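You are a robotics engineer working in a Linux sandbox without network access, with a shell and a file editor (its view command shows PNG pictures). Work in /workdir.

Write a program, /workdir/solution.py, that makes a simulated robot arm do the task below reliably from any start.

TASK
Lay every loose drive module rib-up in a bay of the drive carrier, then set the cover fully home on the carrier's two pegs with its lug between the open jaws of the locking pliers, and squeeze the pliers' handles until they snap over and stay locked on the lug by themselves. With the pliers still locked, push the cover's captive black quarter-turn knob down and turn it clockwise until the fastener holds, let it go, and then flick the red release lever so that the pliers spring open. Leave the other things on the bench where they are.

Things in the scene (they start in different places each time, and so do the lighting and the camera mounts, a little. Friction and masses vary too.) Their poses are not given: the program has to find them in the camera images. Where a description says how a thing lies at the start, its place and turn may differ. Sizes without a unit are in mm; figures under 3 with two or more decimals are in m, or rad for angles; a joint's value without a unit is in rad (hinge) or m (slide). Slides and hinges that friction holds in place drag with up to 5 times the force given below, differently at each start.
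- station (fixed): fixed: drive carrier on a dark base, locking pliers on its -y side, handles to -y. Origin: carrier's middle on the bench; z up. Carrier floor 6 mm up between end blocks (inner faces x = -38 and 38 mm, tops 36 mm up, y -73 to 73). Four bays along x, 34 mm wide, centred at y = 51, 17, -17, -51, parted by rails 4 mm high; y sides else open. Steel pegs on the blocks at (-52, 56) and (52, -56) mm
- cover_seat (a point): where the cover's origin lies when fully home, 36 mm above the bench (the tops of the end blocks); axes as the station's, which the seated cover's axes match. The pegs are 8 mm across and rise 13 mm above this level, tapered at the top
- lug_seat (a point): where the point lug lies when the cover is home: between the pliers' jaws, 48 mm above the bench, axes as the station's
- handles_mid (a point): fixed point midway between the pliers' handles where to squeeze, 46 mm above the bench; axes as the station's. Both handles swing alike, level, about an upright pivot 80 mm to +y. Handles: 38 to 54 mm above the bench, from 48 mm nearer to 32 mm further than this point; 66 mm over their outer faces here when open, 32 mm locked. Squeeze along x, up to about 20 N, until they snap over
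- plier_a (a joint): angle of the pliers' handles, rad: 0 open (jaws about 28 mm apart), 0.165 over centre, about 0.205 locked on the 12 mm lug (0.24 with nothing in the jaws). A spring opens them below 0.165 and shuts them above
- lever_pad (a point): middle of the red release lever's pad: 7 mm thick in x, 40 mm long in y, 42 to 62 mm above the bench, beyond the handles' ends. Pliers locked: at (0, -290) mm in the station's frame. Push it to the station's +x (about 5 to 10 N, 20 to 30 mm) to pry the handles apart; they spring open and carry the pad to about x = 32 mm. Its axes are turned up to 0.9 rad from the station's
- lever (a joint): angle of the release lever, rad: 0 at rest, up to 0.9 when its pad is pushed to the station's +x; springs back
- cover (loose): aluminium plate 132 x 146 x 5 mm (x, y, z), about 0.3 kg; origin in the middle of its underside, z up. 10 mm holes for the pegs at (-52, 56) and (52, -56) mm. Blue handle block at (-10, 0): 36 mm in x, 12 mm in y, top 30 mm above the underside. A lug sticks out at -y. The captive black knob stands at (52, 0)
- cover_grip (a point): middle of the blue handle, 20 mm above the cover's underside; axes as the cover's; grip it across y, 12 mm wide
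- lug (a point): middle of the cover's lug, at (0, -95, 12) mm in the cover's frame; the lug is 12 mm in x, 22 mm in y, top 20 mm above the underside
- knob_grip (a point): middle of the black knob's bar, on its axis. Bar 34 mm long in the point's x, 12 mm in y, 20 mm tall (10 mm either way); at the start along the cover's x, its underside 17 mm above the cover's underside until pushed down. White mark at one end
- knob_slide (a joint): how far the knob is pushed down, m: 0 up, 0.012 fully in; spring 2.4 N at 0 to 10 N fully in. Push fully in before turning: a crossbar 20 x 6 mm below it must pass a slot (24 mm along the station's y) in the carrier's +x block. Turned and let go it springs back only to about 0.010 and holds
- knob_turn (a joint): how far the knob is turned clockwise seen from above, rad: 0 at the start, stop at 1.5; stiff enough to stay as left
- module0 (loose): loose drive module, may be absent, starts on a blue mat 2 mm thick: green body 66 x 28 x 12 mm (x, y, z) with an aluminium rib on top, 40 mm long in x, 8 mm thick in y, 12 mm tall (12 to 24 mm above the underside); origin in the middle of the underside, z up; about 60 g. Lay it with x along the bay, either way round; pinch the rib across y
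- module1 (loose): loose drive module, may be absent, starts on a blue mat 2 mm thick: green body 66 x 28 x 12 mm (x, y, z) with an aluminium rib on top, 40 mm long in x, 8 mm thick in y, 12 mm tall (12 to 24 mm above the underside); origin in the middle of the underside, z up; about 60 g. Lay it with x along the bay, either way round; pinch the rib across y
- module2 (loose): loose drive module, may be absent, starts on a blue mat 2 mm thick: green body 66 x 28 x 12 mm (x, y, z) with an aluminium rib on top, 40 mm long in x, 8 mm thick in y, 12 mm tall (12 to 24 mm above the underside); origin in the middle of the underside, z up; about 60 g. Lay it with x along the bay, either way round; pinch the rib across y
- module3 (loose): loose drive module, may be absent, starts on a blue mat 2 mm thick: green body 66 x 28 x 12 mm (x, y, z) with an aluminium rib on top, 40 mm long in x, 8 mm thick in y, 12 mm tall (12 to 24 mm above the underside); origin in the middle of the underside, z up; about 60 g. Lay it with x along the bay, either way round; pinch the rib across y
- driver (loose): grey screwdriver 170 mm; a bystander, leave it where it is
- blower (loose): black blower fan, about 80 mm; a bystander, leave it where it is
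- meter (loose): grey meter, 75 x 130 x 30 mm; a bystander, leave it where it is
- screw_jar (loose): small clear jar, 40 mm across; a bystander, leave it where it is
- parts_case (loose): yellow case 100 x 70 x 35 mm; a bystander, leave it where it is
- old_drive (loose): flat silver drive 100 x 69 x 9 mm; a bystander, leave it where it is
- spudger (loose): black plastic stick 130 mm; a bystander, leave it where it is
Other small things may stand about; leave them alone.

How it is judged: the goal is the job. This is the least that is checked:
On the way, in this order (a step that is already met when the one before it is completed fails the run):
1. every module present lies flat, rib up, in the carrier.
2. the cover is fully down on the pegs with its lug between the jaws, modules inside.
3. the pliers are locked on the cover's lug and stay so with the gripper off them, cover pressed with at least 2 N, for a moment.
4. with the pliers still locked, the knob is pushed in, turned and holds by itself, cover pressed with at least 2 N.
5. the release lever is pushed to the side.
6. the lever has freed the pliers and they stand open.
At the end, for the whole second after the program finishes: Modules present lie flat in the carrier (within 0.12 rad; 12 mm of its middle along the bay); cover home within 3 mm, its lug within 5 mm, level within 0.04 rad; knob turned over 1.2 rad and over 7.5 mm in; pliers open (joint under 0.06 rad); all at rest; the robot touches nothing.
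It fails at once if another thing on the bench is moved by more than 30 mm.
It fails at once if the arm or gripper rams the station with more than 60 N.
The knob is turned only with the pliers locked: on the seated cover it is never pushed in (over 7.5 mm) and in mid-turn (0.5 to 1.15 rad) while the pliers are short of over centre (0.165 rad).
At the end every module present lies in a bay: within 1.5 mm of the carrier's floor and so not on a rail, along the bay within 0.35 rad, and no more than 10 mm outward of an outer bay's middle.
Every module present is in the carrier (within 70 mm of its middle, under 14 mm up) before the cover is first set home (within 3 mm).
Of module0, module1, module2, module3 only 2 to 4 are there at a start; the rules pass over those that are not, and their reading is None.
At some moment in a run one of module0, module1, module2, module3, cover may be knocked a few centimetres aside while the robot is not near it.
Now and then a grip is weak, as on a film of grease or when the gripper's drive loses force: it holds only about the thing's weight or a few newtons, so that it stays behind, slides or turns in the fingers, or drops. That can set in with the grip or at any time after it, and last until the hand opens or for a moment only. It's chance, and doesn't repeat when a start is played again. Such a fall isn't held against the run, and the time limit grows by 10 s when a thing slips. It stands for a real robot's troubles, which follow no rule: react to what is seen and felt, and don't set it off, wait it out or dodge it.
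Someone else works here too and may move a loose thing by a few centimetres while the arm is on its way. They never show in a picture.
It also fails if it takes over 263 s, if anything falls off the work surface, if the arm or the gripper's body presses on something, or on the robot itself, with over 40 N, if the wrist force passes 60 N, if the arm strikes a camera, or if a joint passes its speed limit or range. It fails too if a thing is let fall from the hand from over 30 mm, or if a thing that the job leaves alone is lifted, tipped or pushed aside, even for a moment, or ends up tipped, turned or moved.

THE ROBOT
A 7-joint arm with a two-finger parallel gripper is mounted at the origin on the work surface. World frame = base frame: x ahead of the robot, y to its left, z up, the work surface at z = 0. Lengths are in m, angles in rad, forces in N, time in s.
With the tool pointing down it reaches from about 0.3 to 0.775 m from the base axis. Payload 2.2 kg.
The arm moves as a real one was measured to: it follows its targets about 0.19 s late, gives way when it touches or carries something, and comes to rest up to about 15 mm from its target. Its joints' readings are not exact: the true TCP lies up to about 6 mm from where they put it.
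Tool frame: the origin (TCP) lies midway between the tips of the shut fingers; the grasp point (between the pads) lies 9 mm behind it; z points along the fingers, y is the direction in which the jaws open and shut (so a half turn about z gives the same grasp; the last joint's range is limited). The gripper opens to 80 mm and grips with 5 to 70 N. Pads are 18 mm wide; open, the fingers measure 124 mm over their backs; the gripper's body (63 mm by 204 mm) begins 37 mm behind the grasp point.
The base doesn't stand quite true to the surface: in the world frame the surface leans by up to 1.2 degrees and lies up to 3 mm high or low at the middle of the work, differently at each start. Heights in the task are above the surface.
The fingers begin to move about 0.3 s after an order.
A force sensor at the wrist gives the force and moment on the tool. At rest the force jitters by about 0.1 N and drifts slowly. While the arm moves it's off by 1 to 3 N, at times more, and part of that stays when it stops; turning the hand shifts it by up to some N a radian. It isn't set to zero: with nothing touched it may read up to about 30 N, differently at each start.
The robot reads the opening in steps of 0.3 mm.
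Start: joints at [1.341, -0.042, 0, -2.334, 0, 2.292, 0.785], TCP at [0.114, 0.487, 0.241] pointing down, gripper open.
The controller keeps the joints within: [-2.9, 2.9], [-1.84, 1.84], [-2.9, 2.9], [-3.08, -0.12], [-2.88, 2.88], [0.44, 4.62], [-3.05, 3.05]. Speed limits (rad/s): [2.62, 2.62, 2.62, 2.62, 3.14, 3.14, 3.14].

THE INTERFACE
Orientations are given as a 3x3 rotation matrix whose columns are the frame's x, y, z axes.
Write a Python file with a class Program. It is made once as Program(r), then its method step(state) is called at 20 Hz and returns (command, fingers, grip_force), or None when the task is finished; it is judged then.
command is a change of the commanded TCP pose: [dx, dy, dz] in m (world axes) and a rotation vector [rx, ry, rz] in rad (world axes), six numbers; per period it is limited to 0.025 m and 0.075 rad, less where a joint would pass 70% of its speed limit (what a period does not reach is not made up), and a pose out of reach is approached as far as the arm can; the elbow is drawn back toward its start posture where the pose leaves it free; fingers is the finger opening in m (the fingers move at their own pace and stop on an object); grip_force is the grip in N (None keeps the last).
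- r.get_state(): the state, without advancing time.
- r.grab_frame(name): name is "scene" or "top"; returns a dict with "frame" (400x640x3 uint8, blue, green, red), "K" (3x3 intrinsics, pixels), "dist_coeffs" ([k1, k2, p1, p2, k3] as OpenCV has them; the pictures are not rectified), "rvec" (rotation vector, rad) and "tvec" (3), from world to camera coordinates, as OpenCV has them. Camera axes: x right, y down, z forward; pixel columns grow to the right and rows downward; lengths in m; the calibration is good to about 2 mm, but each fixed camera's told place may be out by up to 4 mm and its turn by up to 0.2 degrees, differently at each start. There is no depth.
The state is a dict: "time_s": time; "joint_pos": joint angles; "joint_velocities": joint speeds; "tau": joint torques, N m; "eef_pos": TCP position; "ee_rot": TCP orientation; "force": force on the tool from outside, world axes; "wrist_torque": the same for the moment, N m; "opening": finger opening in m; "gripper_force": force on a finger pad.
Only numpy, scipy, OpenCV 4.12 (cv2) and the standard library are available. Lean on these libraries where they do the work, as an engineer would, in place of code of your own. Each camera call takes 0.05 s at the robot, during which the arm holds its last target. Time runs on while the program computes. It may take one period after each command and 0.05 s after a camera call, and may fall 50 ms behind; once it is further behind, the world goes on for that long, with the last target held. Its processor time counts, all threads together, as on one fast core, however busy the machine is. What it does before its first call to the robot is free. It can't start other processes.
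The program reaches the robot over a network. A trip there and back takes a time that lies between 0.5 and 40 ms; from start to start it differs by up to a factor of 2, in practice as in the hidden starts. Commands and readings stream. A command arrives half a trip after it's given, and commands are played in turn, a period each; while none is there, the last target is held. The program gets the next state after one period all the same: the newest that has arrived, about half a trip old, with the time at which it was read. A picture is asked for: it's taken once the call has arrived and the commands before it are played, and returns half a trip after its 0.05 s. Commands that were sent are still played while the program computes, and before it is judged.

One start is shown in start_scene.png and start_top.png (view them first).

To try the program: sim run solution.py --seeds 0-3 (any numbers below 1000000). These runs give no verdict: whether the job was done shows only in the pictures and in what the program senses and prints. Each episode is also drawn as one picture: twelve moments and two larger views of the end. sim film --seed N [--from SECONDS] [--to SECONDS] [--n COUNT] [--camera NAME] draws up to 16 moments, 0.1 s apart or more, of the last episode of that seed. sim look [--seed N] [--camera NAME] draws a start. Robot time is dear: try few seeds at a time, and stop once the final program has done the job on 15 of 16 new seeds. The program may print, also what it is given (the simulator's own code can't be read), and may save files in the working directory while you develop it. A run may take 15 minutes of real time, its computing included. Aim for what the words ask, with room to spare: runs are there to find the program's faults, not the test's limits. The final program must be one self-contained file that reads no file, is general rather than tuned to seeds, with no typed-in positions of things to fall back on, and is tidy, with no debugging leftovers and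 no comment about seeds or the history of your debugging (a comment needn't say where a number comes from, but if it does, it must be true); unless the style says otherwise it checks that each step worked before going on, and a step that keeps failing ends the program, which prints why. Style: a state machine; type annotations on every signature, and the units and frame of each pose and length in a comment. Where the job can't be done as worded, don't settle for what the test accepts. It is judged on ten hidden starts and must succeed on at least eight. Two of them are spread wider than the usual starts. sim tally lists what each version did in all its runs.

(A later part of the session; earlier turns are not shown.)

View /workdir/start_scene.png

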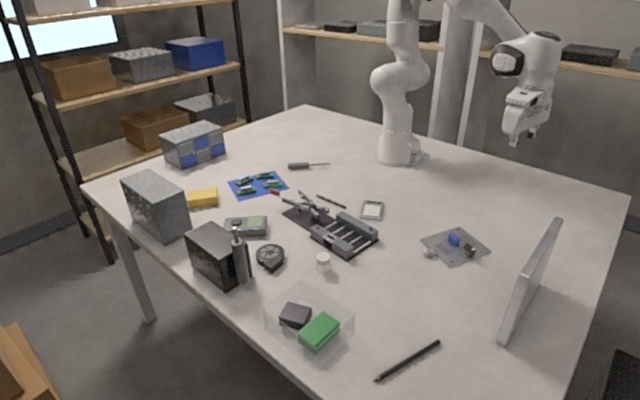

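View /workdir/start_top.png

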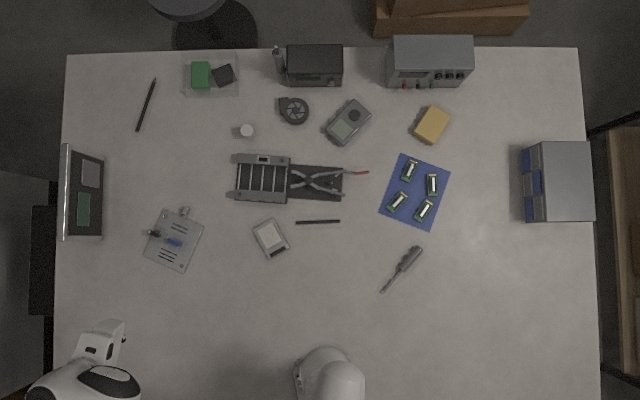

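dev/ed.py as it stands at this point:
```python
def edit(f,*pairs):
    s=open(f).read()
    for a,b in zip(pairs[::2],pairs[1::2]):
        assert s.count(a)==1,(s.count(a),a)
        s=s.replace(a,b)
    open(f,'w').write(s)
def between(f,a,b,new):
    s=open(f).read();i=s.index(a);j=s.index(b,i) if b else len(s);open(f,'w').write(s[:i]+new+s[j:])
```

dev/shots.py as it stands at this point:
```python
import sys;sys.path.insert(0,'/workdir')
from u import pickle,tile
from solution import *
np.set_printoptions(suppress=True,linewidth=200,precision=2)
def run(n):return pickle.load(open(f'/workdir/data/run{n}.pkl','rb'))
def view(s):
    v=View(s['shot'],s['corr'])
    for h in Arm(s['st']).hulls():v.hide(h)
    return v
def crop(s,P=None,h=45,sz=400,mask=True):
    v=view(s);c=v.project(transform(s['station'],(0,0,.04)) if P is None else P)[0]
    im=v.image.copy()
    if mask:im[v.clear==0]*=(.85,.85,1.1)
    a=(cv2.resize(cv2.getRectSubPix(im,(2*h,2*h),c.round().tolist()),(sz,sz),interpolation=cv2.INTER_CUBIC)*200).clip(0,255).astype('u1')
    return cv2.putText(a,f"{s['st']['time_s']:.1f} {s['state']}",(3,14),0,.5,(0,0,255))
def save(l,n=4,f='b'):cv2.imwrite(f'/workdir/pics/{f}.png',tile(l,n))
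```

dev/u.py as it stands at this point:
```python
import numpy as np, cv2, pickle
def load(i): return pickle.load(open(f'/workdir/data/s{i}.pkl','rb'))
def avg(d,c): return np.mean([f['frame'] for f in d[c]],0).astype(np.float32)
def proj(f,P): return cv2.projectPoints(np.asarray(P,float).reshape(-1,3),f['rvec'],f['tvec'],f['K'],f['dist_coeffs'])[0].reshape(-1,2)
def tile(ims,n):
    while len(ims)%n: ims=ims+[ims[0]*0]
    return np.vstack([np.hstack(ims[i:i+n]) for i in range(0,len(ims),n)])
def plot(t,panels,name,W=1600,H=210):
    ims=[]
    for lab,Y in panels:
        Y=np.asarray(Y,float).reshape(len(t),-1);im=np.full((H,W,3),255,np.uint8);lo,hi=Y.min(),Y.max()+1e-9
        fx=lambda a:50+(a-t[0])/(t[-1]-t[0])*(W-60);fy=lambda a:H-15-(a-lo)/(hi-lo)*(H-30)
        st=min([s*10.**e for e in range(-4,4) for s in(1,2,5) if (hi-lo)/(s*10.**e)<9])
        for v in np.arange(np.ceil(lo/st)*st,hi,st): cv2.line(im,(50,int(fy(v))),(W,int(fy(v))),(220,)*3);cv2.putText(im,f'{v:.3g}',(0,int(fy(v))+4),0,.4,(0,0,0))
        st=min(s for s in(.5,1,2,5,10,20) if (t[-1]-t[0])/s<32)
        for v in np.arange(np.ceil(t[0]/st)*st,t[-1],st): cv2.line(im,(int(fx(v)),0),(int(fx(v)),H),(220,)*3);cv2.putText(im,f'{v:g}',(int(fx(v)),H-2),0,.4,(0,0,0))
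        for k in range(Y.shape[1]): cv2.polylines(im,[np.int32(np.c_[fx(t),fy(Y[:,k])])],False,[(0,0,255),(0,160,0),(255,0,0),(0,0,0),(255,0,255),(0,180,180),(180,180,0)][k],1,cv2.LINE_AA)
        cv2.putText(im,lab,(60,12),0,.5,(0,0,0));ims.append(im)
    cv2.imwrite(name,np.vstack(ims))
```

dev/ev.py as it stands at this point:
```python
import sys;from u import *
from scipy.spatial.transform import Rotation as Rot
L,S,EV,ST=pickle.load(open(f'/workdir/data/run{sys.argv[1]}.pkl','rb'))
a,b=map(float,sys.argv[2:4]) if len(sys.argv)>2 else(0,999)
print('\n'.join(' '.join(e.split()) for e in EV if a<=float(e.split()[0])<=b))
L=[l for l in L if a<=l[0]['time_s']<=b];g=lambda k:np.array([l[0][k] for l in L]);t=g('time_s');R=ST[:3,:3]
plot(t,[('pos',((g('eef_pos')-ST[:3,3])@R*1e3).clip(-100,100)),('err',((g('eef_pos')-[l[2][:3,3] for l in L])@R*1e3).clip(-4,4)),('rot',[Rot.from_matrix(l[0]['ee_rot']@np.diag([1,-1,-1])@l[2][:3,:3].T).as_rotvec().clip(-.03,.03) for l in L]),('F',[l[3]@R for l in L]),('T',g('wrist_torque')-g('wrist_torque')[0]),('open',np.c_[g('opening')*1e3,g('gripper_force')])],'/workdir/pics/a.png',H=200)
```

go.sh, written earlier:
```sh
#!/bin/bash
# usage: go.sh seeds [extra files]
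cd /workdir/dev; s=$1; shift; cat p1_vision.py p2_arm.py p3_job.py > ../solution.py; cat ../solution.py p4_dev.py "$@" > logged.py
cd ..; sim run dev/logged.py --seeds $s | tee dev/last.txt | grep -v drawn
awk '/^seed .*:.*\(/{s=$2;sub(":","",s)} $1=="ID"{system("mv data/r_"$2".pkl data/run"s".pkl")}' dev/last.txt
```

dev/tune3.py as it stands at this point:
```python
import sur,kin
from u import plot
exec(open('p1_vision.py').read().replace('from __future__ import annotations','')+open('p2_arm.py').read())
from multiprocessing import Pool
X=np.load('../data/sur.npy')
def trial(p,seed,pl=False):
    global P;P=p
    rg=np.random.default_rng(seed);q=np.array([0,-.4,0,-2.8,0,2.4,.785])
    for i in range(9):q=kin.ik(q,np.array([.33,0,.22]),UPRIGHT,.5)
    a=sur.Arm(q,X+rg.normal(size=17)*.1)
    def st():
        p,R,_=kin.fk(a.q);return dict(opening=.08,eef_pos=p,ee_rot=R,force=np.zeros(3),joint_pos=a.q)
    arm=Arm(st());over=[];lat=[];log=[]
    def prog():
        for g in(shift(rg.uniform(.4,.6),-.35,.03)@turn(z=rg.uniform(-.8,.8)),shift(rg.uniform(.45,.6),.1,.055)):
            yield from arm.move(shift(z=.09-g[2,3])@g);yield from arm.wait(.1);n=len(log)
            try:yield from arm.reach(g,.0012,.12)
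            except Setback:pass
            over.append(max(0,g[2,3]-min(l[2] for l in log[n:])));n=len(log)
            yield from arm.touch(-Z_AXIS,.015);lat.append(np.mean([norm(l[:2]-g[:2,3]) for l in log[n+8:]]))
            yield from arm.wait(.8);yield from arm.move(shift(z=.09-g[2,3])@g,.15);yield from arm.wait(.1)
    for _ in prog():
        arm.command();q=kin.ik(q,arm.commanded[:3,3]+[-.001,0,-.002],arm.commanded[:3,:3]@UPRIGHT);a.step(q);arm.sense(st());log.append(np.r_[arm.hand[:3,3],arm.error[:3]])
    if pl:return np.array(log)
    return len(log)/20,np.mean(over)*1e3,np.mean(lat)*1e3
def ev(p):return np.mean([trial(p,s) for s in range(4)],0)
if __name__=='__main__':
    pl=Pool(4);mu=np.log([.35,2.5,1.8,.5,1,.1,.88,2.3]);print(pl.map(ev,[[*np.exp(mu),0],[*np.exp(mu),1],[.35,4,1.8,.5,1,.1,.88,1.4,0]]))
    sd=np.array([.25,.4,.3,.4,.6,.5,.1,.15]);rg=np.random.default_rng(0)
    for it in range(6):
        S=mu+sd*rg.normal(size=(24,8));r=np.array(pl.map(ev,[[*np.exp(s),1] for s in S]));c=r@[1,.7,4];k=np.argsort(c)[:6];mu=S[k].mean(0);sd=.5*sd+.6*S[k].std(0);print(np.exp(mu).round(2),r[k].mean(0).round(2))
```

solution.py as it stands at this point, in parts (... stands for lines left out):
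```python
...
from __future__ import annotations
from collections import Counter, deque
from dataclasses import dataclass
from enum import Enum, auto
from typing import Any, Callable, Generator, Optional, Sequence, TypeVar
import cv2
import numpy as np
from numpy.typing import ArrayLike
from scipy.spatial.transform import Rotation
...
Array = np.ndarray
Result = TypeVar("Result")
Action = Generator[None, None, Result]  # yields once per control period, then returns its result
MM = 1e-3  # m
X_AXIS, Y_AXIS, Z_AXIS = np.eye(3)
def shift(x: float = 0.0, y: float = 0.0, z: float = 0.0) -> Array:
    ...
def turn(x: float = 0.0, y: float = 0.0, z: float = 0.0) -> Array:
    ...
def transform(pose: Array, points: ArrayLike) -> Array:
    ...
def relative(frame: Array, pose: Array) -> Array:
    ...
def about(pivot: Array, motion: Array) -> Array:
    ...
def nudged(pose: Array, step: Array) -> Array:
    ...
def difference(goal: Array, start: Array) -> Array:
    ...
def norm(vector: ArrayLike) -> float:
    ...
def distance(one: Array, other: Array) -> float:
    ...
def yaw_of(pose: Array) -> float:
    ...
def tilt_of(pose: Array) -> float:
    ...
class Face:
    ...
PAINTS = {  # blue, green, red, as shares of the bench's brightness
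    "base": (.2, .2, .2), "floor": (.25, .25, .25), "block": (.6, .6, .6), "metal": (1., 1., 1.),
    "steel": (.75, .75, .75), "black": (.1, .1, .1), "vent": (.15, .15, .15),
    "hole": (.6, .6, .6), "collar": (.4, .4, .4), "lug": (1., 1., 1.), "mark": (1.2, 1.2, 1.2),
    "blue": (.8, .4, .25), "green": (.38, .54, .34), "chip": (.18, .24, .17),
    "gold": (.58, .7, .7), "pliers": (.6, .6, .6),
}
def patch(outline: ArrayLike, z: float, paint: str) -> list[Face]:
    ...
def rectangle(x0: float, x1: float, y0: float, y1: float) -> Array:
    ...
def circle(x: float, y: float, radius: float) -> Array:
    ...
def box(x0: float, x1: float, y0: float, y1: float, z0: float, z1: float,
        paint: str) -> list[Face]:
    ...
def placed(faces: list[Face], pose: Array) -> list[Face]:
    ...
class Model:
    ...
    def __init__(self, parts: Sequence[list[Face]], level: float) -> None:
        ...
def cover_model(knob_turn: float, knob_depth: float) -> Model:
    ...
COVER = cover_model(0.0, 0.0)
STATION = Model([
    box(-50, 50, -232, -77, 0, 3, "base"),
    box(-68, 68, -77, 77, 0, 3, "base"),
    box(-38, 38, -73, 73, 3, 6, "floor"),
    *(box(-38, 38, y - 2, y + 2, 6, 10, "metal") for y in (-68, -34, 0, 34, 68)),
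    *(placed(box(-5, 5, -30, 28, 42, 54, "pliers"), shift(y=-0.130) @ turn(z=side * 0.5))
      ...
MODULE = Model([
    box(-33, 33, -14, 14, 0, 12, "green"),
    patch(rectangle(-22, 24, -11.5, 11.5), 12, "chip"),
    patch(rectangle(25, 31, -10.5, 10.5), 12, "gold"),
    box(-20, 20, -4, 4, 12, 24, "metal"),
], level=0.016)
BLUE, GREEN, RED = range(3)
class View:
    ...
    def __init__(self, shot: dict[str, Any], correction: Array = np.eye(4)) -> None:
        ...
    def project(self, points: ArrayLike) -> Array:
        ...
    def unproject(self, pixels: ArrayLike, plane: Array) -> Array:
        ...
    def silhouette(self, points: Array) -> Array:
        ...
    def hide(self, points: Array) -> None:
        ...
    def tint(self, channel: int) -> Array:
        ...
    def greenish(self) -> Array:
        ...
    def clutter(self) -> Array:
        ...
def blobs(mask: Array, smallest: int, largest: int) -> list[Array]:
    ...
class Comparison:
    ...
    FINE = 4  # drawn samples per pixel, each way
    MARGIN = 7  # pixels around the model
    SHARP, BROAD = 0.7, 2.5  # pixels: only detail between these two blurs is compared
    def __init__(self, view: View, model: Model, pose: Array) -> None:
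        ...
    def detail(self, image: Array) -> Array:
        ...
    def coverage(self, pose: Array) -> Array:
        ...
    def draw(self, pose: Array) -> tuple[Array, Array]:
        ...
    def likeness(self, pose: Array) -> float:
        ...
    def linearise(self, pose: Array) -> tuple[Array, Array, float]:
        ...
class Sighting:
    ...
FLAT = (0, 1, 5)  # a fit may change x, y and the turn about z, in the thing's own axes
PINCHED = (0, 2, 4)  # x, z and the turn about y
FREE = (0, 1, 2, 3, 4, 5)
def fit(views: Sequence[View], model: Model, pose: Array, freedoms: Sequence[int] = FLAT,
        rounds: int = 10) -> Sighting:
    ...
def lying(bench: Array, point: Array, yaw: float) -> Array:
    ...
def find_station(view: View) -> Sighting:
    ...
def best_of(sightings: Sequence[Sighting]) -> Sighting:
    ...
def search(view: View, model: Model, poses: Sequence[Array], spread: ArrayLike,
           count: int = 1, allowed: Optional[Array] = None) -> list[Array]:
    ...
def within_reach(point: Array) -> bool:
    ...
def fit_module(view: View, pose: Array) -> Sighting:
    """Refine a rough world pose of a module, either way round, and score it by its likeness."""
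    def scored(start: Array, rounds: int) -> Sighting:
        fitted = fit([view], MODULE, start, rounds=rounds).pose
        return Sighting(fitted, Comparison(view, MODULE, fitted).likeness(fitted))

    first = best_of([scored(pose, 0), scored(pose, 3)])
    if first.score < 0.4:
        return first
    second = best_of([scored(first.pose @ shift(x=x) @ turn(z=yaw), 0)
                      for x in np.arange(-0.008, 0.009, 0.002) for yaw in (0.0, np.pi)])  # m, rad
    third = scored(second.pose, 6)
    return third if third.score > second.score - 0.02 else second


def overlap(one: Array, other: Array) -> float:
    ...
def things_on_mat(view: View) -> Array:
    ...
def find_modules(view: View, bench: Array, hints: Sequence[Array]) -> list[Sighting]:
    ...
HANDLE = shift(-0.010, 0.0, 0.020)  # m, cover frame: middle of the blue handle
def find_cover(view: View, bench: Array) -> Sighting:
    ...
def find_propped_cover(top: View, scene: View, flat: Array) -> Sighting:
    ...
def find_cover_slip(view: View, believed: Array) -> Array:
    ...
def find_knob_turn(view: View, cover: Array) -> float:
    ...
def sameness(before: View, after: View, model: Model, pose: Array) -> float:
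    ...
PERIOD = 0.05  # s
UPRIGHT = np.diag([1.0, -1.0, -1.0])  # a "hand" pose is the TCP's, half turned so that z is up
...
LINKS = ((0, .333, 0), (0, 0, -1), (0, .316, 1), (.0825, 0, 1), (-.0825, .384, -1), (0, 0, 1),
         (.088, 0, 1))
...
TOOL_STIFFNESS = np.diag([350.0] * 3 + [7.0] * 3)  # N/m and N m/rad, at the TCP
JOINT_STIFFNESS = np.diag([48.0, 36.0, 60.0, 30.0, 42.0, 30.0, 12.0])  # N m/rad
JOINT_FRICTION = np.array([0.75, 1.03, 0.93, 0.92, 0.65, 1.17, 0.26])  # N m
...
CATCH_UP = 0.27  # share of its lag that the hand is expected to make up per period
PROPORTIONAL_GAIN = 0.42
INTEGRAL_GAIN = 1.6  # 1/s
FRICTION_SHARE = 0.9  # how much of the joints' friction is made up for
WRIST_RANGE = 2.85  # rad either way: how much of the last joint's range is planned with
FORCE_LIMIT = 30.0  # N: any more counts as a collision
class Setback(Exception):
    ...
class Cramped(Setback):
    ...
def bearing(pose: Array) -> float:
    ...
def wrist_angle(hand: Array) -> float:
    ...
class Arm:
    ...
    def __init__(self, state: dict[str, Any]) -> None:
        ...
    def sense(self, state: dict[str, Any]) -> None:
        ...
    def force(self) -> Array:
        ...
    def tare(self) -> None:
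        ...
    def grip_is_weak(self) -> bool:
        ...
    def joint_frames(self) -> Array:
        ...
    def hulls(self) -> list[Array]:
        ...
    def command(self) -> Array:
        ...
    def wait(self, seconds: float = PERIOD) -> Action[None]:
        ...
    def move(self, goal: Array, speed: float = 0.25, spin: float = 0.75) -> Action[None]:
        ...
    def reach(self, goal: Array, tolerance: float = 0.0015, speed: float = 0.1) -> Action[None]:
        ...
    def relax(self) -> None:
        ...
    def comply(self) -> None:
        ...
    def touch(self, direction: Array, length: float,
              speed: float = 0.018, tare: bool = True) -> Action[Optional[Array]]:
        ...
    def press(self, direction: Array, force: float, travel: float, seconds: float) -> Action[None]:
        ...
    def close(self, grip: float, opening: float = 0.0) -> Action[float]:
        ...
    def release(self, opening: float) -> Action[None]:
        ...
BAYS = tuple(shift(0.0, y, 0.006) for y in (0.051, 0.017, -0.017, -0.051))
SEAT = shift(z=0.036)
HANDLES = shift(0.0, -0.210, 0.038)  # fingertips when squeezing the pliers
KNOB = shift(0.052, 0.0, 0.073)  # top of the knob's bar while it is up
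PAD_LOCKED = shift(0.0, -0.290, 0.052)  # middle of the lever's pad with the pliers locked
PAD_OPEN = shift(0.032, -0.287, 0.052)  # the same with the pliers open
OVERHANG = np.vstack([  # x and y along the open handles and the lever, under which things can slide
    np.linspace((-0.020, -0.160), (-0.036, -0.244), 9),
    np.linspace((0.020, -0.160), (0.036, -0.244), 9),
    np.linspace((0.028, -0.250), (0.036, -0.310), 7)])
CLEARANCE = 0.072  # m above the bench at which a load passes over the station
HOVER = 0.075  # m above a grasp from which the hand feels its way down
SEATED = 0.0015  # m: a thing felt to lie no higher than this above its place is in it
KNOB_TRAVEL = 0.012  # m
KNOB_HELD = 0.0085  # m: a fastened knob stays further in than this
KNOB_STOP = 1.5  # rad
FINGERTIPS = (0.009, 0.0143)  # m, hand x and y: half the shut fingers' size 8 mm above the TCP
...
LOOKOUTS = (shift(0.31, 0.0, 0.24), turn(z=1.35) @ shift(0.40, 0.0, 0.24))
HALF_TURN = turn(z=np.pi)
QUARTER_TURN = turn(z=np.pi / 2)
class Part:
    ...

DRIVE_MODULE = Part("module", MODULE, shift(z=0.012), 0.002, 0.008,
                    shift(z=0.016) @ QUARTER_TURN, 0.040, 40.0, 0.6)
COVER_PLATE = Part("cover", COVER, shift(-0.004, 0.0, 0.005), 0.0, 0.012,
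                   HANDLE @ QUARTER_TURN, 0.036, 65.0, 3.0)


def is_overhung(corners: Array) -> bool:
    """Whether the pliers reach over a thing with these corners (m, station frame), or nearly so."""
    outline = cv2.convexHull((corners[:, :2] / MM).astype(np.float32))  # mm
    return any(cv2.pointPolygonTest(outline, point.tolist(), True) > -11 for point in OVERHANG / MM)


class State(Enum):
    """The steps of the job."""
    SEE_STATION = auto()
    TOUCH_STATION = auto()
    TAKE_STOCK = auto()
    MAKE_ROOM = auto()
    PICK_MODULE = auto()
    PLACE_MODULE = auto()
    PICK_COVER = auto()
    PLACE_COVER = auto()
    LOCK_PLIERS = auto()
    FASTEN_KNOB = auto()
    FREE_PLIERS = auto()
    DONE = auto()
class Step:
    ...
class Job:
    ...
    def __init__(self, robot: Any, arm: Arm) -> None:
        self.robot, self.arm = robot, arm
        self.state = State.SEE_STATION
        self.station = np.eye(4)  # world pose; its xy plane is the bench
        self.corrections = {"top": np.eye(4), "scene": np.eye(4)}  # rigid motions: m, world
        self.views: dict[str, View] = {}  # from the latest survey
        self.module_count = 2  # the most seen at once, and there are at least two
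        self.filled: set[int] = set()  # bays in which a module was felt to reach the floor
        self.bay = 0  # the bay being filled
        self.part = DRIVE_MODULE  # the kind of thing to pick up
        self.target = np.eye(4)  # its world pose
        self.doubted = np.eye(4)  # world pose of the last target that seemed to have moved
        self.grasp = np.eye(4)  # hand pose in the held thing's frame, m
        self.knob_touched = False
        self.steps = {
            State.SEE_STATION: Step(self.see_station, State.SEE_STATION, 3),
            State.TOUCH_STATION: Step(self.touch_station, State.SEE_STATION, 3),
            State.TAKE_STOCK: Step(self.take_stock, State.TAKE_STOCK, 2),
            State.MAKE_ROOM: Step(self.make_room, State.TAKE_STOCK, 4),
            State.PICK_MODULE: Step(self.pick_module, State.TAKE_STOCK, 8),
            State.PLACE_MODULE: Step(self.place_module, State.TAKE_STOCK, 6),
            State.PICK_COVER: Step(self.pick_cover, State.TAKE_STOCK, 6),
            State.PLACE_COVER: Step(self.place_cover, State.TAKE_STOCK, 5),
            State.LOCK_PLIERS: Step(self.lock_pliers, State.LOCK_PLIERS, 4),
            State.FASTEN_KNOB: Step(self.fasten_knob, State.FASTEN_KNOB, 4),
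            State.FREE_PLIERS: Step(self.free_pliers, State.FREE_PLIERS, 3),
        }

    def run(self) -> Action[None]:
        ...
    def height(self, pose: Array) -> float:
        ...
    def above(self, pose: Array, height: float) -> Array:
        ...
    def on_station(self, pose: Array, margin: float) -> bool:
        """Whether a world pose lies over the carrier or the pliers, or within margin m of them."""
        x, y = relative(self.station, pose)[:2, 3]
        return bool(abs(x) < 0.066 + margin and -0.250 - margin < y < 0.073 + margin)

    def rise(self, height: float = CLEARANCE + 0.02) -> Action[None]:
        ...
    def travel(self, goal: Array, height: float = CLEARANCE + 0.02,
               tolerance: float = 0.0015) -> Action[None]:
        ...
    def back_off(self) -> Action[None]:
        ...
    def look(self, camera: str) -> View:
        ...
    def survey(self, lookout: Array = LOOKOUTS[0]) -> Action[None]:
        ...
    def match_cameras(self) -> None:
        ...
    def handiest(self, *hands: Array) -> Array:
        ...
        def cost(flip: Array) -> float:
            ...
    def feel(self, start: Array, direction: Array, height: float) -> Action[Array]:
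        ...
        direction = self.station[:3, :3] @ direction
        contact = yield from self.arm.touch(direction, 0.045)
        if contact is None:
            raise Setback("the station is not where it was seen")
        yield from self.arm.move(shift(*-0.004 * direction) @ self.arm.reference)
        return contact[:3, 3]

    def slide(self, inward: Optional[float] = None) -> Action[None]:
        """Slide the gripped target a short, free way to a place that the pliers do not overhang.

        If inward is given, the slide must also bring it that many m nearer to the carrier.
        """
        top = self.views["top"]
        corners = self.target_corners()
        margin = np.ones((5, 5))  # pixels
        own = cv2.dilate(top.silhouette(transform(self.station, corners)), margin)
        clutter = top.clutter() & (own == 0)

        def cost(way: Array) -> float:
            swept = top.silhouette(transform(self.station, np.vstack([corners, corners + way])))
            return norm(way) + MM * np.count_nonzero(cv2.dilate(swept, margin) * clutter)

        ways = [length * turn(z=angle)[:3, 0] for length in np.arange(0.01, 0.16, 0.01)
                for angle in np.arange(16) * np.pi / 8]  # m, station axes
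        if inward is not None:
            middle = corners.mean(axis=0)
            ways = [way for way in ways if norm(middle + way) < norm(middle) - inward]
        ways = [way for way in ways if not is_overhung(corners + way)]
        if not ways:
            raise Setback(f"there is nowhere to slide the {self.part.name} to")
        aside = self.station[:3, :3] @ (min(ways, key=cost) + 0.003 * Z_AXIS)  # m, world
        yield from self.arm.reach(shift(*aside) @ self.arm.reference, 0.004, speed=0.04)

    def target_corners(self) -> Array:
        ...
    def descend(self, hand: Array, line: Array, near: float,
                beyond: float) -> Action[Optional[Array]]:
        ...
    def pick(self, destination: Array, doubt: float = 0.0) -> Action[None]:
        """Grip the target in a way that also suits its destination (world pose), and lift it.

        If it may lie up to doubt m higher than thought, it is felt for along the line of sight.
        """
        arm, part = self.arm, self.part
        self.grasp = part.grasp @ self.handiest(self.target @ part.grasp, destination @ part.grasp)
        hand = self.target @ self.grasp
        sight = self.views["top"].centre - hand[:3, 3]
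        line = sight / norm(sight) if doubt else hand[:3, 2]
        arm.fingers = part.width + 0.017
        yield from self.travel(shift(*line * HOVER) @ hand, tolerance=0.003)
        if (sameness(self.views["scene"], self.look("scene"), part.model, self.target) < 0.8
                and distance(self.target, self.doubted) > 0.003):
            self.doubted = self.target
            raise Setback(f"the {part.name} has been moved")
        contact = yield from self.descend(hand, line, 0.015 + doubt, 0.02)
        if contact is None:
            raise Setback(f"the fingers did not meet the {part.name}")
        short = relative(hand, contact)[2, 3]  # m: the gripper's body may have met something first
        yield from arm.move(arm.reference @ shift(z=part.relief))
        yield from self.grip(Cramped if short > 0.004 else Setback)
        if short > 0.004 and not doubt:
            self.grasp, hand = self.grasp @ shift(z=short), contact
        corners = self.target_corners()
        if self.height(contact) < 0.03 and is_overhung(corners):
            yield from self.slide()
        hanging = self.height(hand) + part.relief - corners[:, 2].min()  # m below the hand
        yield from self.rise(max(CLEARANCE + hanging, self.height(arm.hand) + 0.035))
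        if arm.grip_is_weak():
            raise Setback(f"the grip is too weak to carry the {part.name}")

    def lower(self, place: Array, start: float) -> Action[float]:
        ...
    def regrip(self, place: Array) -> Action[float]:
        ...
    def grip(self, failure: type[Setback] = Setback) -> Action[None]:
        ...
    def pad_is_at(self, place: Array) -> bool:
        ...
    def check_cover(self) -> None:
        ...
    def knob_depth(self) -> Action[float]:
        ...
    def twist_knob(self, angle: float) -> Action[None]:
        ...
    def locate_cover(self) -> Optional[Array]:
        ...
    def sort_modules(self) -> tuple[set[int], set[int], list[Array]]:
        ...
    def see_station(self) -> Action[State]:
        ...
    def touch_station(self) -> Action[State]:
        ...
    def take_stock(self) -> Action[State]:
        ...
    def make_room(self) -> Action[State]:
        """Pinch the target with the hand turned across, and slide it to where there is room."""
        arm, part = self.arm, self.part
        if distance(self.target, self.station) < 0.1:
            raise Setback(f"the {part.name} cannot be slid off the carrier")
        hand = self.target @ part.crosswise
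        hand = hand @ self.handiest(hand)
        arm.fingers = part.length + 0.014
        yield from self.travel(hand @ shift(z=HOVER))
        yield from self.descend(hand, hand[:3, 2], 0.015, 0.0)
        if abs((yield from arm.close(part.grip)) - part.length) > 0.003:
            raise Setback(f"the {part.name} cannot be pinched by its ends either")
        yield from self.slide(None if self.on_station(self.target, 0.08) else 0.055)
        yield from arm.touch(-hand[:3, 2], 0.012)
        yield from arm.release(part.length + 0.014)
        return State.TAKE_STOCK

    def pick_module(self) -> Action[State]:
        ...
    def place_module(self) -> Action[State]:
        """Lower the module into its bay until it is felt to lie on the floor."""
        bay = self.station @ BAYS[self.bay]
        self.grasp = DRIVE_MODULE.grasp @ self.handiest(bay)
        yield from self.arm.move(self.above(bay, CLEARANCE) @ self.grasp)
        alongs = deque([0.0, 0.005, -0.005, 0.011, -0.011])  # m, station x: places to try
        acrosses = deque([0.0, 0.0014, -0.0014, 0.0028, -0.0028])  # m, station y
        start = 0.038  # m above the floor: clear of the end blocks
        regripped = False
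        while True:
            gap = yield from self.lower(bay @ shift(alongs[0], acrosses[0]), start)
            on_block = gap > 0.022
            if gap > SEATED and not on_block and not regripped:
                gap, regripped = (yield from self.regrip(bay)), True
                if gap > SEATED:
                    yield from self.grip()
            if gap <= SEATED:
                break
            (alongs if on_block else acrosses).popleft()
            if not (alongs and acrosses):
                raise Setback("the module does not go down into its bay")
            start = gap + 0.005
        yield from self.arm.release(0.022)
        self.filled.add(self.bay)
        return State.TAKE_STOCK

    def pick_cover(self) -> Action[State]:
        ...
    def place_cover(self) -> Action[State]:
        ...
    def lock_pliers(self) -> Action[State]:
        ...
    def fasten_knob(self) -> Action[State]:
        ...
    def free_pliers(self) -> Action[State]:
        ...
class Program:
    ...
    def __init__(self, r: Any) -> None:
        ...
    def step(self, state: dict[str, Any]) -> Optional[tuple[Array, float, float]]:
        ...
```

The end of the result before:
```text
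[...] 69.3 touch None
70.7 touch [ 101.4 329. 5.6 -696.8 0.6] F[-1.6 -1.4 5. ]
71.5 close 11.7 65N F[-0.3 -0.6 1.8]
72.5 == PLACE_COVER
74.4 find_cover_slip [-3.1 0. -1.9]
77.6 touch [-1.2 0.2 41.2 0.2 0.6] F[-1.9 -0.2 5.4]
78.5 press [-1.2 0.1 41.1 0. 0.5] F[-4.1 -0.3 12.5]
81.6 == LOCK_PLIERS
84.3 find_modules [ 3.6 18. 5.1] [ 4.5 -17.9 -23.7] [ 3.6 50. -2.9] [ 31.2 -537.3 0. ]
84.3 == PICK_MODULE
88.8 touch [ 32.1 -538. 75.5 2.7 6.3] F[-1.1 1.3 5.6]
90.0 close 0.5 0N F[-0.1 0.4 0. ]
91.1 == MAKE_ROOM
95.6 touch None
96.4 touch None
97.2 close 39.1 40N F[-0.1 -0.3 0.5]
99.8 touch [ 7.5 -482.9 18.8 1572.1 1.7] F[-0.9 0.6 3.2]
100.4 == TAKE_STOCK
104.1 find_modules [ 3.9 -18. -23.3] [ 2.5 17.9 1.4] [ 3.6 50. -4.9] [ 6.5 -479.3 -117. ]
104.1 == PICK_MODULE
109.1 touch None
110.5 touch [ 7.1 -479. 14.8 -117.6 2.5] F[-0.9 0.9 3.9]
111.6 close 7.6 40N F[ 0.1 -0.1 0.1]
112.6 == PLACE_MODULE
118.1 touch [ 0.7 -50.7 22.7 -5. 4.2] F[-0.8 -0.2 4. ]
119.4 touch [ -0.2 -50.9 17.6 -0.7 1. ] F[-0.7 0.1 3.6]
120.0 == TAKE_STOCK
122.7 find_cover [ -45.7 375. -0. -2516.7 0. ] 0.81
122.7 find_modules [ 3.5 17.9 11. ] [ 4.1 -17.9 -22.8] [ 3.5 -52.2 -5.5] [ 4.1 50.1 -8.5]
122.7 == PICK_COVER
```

```bash
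cd /workdir/dev; python3 - <<'E'
from ed import *
edit('p1_vision.py','''    return third if third.score > second.score - 0.02 else second''','''    if third.score < second.score - 0.1:
        return second
    return Sighting(third.pose, max(second.score, third.score))''')
E
cat p1_vision.py p2_arm.py p3_job.py > ../solution.py; OMP_NUM_THREADS=1 python3 -c "
from shots import *
from u import load
print(''.join(str(len(find_modules(View(load(i)['top'][0]),np.eye(4),[]))) for i in range(200,236)))
for n in '312 315 A12 A2 A4 A106'.split():
  for s in [s for s in run(n)[1] if s['state']=='TAKE_STOCK' and s['cam']=='top'][:5]:
    j=Job(None,None);j.station=s['station'];j.views['top']=view(s)
    print(n,*sorted([np.r_[relative(j.station,p)[:2,3]*1e3,yaw_of(relative(j.station,p))*1e3].round().astype(int).tolist() for p in j.sort_modules()[2]],key=lambda p:-p[1]))
"
cat > x_p.py <<'E'
_pc=Job.pick_cover
def pc(s):
    if not G.get('c'):G['c']=1;raise Cramped('injected')
    return (yield from _pc(s))
Job.pick_cover=pc
_pm=Job.pick_module
def pm(s):
    if not G.get('m'):G['m']=1;s.target=s.target@shift(.009)
    return (yield from _pm(s))
Job.pick_module=pm
def hook(s,o):return None if s.job.state.name=='LOCK_PLIERS' else o
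E
./go.sh 301 x_p.py; python3 ev.py 301 26 120
```

```text
432332234432422222433442344324233322
312 [-77, -407, -19] [41, -457, 84] [-61, -517, -276] [30, -534, -108]
312 [3, 50, 2] [41, -457, 87] [-61, -517, -275] [30, -534, -111]
312 [4, 50, 0] [3, 18, 3] [-61, -517, -274] [30, -534, -107]
312 [4, 50, -4] [4, 18, 5] [4, -18, -24] [30, -534, -112]
312 [4, 50, -5] [2, 18, 1] [3, -18, -27] [7, -479, -117]
315 [49, -421, 0] [-33, -497, 0]
315 [5, 50, -7] [-33, -497, 0]
315 [6, 50, -13] [2, 16, -2]
A12 [217, -499, 675] [131, -518, -126] [197, -582, -216] [99, -605, 86]
A12 [122, -437, -639] [217, -499, 672] [197, -582, -217] [99, -605, 89]
A12 [80, -170, -844] [217, -499, 675] [197, -582, -216] [99, -605, 85]
A12 [3, 50, 8] [217, -499, 676] [197, -582, -218] [99, -605, 86]
A12 [3, 49, 8] [146, -345, 1712] [197, -582, -215] [99, -605, 87]
A2 [35, -472, -467] [128, -507, -673] [8, -548, 31] [91, -570, -492]
A2 [1, 51, -28] [128, -507, -669] [8, -548, 37] [91, -570, -491]
A2 [1, 52, -26] [-4, 18, -7] [8, -548, 32] [91, -570, -496]
A2 [1, 52, -12] [-2, 19, -17] [92, -570, -496]
A2 [1, 52, -7] [-4, 24, 0]
A4 [51, -459, -248] [-43, -519, 244] [48, -536, -142]
A4 [2, 52, -6] [-43, -519, 243] [47, -536, -142]
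A4 [3, 50, -19] [-43, -519, 245] [47, -536, -141]
A4 [-1, -52, -5] [-43, -519, 241] [48, -536, -142]
A4 [-1, 52, 2] [-1, -53, -8] [48, -536, -139]
A106 [-137, 162, 276] [-220, 162, -400] [-136, 78, -365] [-227, 78, 130]
A106 [-193, 182, -272] [-128, 160, 277] [-227, 78, 131] [1, -51, -7]
A106 [-193, 182, -272] [-227, 78, 131] [1, -16, -8] [0, -51, 0]
A106 [-193, 182, -273] [0, 16, -12] [1, -17, -13] [0, -51, -9]
A106 [-192, 183, -262] [0, 16, -12] [1, -17, -6] [0, -51, -7]
seed 301: ran (114.94 s, 1.87 s of it while the program computed)
  peaks (forces smoothed over 0.04 s; joint_speed as a share of its limit): {'wrist_N': 17.44, 'joint_speed': 0.57}; upsets: ['cover was moved 23 mm at 1.5 s']
  printed:
    73.8 s, PICK_COVER: injected
    84.5 s, MAKE_ROOM: the hand could not get to its place
    ID 31306 corr [  4.8   3.2   1.  -11.8] [  0.4  -6.    3.1 -11.8] lean [ 11.1  -2.7 999.9]
1 run
27.7 find_modules [ 4.5 -507.1 202.7] [ 82.4 -526.6 -2.3]
27.7 == PICK_MODULE
32.0 touch None
33.4 touch [ 13.5 -505.2 15.2 202.8 1. ] F[-1.6 0.8 4.4]
34.5 close 7.9 27N F[-0.1 -0.1 0. ]
35.5 == PLACE_MODULE
41.2 touch [ 0.3 50.1 43.5 -2.8 5.9] F[-0.2 -0.7 4.1]
43.4 touch [ 5.2 52.1 42.9 4.6 5.3] F[0.3 0.5 2.7]
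46.2 touch [-3.8 49.9 44. -1. 1.5] F[-0.5 -1.7 5.8]
50.4 touch [11.3 52.2 23.4 2.6 5.1] F[-1.4 -0.4 5.5]
51.8 touch [11. 50.8 17.8 0. 1. ] F[-1.2 -0.8 4.8]
52.4 == TAKE_STOCK
55.3 find_modules [ 3.7 49.8 -9.5] [ 82.5 -528.7 9.1]
55.3 == PICK_MODULE
59.9 touch None
61.4 touch [ 82.8 -528.6 15.2 9.3 0.7] F[-1.2 0.8 4.4]
62.4 close 7.6 40N F[ 0. 0.3 -0.3]
63.4 == PLACE_MODULE
70.4 touch [ 0.6 17.4 19.2 -3.3 3.3] F[-1. -0.3 4. ]
71.0 == TAKE_STOCK
73.8 find_cover [ 20. 200. -0. 3025.9 0. ] 0.71
73.8 find_modules [ 1.7 18.2 6.6] [ 3.9 49.9 -23.8]
73.8 == PICK_COVER
74.7 == MAKE_ROOM
78.9 touch None
79.7 touch None
80.5 close 35.1 65N F[ 0.1 0. -0.2]
86.4 == TAKE_STOCK
88.9 find_cover [ 48.5 151.6 0. 3070.7 0. ] 0.72
88.9 find_propped_cover [ 48.4 151.9 -1.4 3070.2 20.2] 0.77
88.9 find_modules [ 1.9 18.2 9.4] [ 3.5 49.1 -25.8]
88.9 == PICK_COVER
95.2 touch None
96.7 touch [ 52.4 151.4 5.1 -74.3 20.2] F[-1.4 -1.5 4.3]
97.5 close 11.7 65N F[-0.5 -0.1 -0. ]
98.5 == PLACE_COVER
103.2 find_cover_slip [ 0. 0. -1.7]
106.1 touch [ -4.2 0.1 41.5 3139. 3.2] F[-1.8 -0.8 4.5]
107.0 press [ -4.4 0.1 41.1 3139. 3.8] F[-4.7 -1.9 15.7]
113.2 == LOCK_PLIERS
```

```bash
cd /workdir/dev; python3 - <<'E'
from ed import *
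f='p3_job.py'
edit(f,'def is_overhung','''def station_gap(point: Array) -> float:
    """How far (m) a point (m, station frame) lies beside the carrier and the pliers."""
    return norm(point[:2] - np.clip(point[:2], (-0.066, -0.250), (0.066, 0.073)))


def is_overhung''','''        x, y = relative(self.station, pose)[:2, 3]
        return bool(abs(x) < 0.066 + margin and -0.250 - margin < y < 0.073 + margin)''','''        return station_gap(relative(self.station, pose)[:3, 3]) <= margin''',
'inward: Optional[float] = None','outward: float','If inward is given, the slide must also bring it that many m nearer to the carrier.','It ends at least outward m further from the station, or that much nearer if negative.',
'''        if inward is not None:
            middle = corners.mean(axis=0)
            ways = [way for way in ways if norm(middle + way) < norm(middle) - inward]
        ways = [way for way in ways if not is_overhung(corners + way)]
''','''        middle = relative(self.station, self.target)[:3, 3]  # m, station frame
        ways = [way for way in ways if not is_overhung(corners + way)
                and (station_gap(middle + way) - station_gap(middle)) / outward > 1]
''','self.slide()','self.slide(0.002)','self.slide(None if self.on_station(self.target, 0.08) else 0.055)','self.slide(0.03 if self.on_station(self.target, 0.18) else -0.055)',
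'''            on_block = gap > 0.022
            if gap > SEATED and not on_block and not regripped:
                gap, regripped = (yield from self.regrip(bay)), True
''','''            on_block = gap > 0.022
            if gap > SEATED and not (on_block or on_rail):
                gap = yield from self.regrip(bay)
                on_block = gap > 0.009
                on_rail = not on_block
''','        regripped = False\n','        on_rail = False\n','start = gap + 0.005','start = max(gap, 0.03 * on_block) + 0.005')
E
cat p1_vision.py p2_arm.py p3_job.py > ../solution.py; cd ..; awk 'length>100{print FILENAME": "FNR}' solution.py; md5sum solution.py; for s in 100 312; do sim run solution.py --seeds $s | grep -v drawn; done;  sim run solution.py --seeds 400-405 | tee dev/v1.txt | grep -v drawn
```

```text
ed6af15ff6770445a79ecaf664b3d88c  solution.py
seed 100: ran (145.11 s, 1.92 s of it while the program computed)
  peaks (forces smoothed over 0.04 s; joint_speed as a share of its limit): {'wrist_N': 19.85, 'joint_speed': 0.56}; upsets: ['cover knocked at 7.6 s']
  printed:
    Job done with 3 modules.
1 run
seed 312: ran (189.76 s, 2.76 s of it while the program computed)
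  peaks (forces smoothed over 0.04 s; joint_speed as a share of its limit): {'wrist_N': 18.8, 'joint_speed': 0.56}; upsets: ['module1 knocked at 19.4 s', 'cover was moved 31 mm at 123.2 s']
  printed:
    88.7 s, PICK_MODULE: the fingers did not close on the module
    124.7 s, PICK_COVER: the cover has been moved
    Job done with 4 modules.
1 run
seed 400: ran (162.52 s, 2.33 s of it while the program computed)
  peaks (forces smoothed over 0.04 s; joint_speed as a share of its limit): {'wrist_N': 19.18, 'joint_speed': 0.57}; upsets: ['module2 knocked at 65.6 s']
  printed:
    Job done with 4 modules.
seed 401: ran (162.52 s, 2.45 s of it while the program computed)
  peaks (forces smoothed over 0.04 s; joint_speed as a share of its limit): {'wrist_N': 19.47, 'joint_speed': 0.53}; upsets: ['cover was moved 19 mm at 103.2 s']
  printed:
    104.6 s, PICK_COVER: the cover has been moved
    Job done with 4 modules.
seed 402: ran (158.03 s, 2.04 s of it while the program computed)
  peaks (forces smoothed over 0.04 s; joint_speed as a share of its limit): {'wrist_N': 18.91, 'joint_speed': 0.54}; upsets: ['cover was moved 20 mm at 1.7 s']
  printed:
    Job done with 4 modules.
seed 403: ran (157.54 s, 2.59 s of it while the program computed)
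  peaks (forces smoothed over 0.04 s; joint_speed as a share of its limit): {'wrist_N': 19.47, 'joint_speed': 0.57}; upsets: ['module0 knocked at 7.3 s', 'cover was moved 28 mm at 97.5 s']
  printed:
    70.9 s, PICK_MODULE: the grip is too weak to carry the module
    99.0 s, PICK_COVER: the cover has been moved
    Job done with 3 modules.
seed 404: ran (165.02 s, 2.86 s of it while the program computed)
  peaks (forces smoothed over 0.04 s; joint_speed as a share of its limit): {'wrist_N': 20.09, 'joint_speed': 0.65}; upsets: ['module1 knocked at 55.9 s', 'cover was moved 27 mm at 105.1 s']
  printed:
    106.6 s, PICK_COVER: the cover has been moved
    Job done with 4 modules.
seed 405: ran (122.57 s, 1.29 s of it while the program computed)
  peaks (forces smoothed over 0.04 s; joint_speed as a share of its limit): {'wrist_N': 20.11, 'joint_speed': 0.54}; upsets: ['cover knocked at 53.6 s']
  printed:
    Job done with 2 modules.
6 run
```

```bash
cd /workdir; md5sum solution.py; sim run solution.py --seeds 406-410 | tee dev/v2.txt
```

```text
ed6af15ff6770445a79ecaf664b3d88c  solution.py
seed 406: ran (154.44 s, 2.3 s of it while the program computed)
  peaks (forces smoothed over 0.04 s; joint_speed as a share of its limit): {'wrist_N': 19.41, 'joint_speed': 0.56}; upsets: ['cover knocked at 21.7 s']
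  printed:
    Job done with 4 modules.
seed 407: ran (145.24 s, 1.62 s of it while the program computed)
  peaks (forces smoothed over 0.04 s; joint_speed as a share of its limit): {'wrist_N': 18.39, 'joint_speed': 0.54}; upsets: ['module3 knocked at 41.6 s']
  printed:
    Job done with 3 modules.
seed 408: ran (123.78 s, 1.1 s of it while the program computed)
  peaks (forces smoothed over 0.04 s; joint_speed as a share of its limit): {'wrist_N': 19.38, 'joint_speed': 0.55}; upsets: ['cover was moved 26 mm at 1.9 s', 'module1 knocked at 45.4 s']
  printed:
    Job done with 2 modules.
seed 409: ran (130.73 s, 1.59 s of it while the program computed)
  peaks (forces smoothed over 0.04 s; joint_speed as a share of its limit): {'wrist_N': 19.32, 'joint_speed': 0.53}
  printed:
    29.6 s, PICK_MODULE: the module has been moved
    53.7 s, PICK_MODULE: the module has been moved
    Job done with 2 modules.
seed 410: ran (125.86 s, 0.97 s of it while the program computed)
  peaks (forces smoothed over 0.04 s; joint_speed as a share of its limit): {'wrist_N': 19.76, 'joint_speed': 0.55}; upsets: ['module1 knocked at 62.3 s']
  printed:
    Job done with 2 modules.
seed 406 drawn, picture: /workdir/pics/film_116_406.png
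seed 407 drawn, picture: /workdir/pics/film_116_407.png
seed 408 drawn, picture: /workdir/pics/film_116_408.png
seed 409 drawn, picture: /workdir/pics/film_116_409.png
seed 410 drawn, picture: /workdir/pics/film_116_410.png
5 run
```

```bash
cd /workdir; sim run solution.py --seeds 411-415 | tee -a dev/v2.txt
```

View /workdir/pics/film_116_409.png

```text
seed 411: ran (118.52 s, 1.1 s of it while the program computed)
  peaks (forces smoothed over 0.04 s; joint_speed as a share of its limit): {'wrist_N': 19.62, 'joint_speed': 0.55}; upsets: ['module3 knocked at 13.9 s', 'cover was moved 29 mm at 14.9 s']
  printed:
    Job done with 2 modules.
seed 412: ran (139.31 s, 1.77 s of it while the program computed)
  peaks (forces smoothed over 0.04 s; joint_speed as a share of its limit): {'wrist_N': 20.3, 'joint_speed': 0.58}; upsets: ['cover knocked at 13.2 s']
  printed:
    Job done with 3 modules.
seed 413: ran (131.52 s, 1.51 s of it while the program computed)
  peaks (forces smoothed over 0.04 s; joint_speed as a share of its limit): {'wrist_N': 18.8, 'joint_speed': 0.54}; upsets: ['cover was moved 29 mm at 15.3 s']
  printed:
    73.0 s, PICK_COVER: the load slipped from the fingers
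    Job done with 2 modules.
seed 414: ran (147.12 s, 1.64 s of it while the program computed)
  peaks (forces smoothed over 0.04 s; joint_speed as a share of its limit): {'wrist_N': 19.56, 'joint_speed': 0.57}; upsets: ['module1 knocked at 36.8 s']
  printed:
    Job done with 3 modules.
seed 415: ran (56.01 s, 1.13 s of it while the program computed)
  peaks (forces smoothed over 0.04 s; joint_speed as a share of its limit): {'wrist_N': 16.91, 'joint_speed': 0.61}; upsets: ['cover knocked at 27.2 s']
  printed:
    48.5 s, TAKE_STOCK: a module or the cover is not to be seen
    53.9 s, TAKE_STOCK: a module or the cover is not to be seen
    Giving up: TAKE_STOCK failed 2 times (a module or the cover is not to be seen).
seed 411 drawn, picture: /workdir/pics/film_121_411.png
seed 412 drawn, picture: /workdir/pics/film_121_412.png
seed 413 drawn, picture: /workdir/pics/film_121_413.png
seed 414 drawn, picture: /workdir/pics/film_121_414.png
seed 415 drawn, picture: /workdir/pics/film_121_415.png
5 run
```

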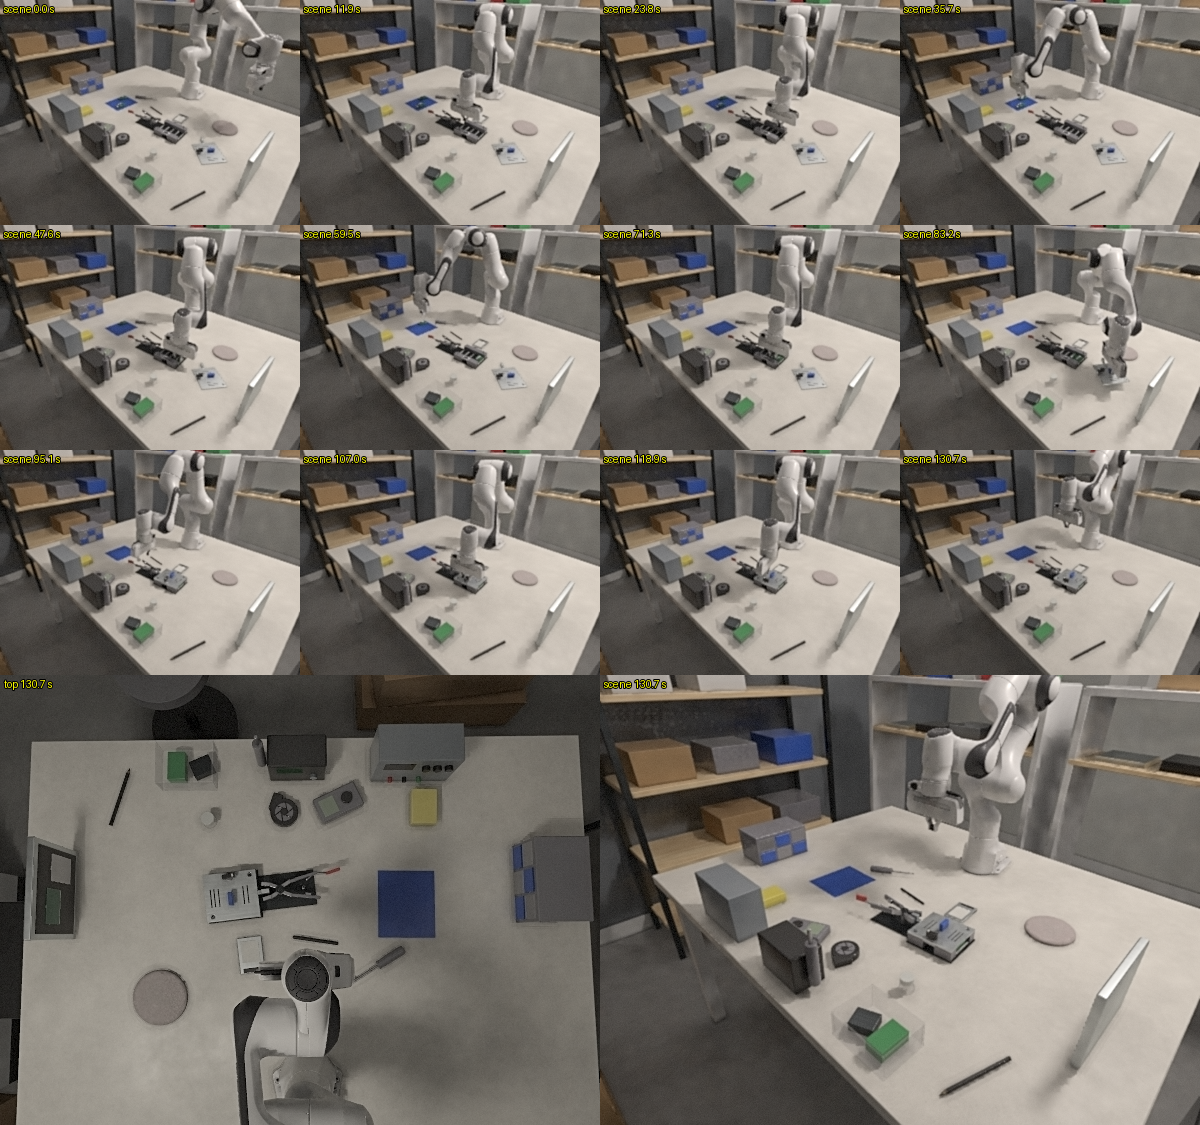

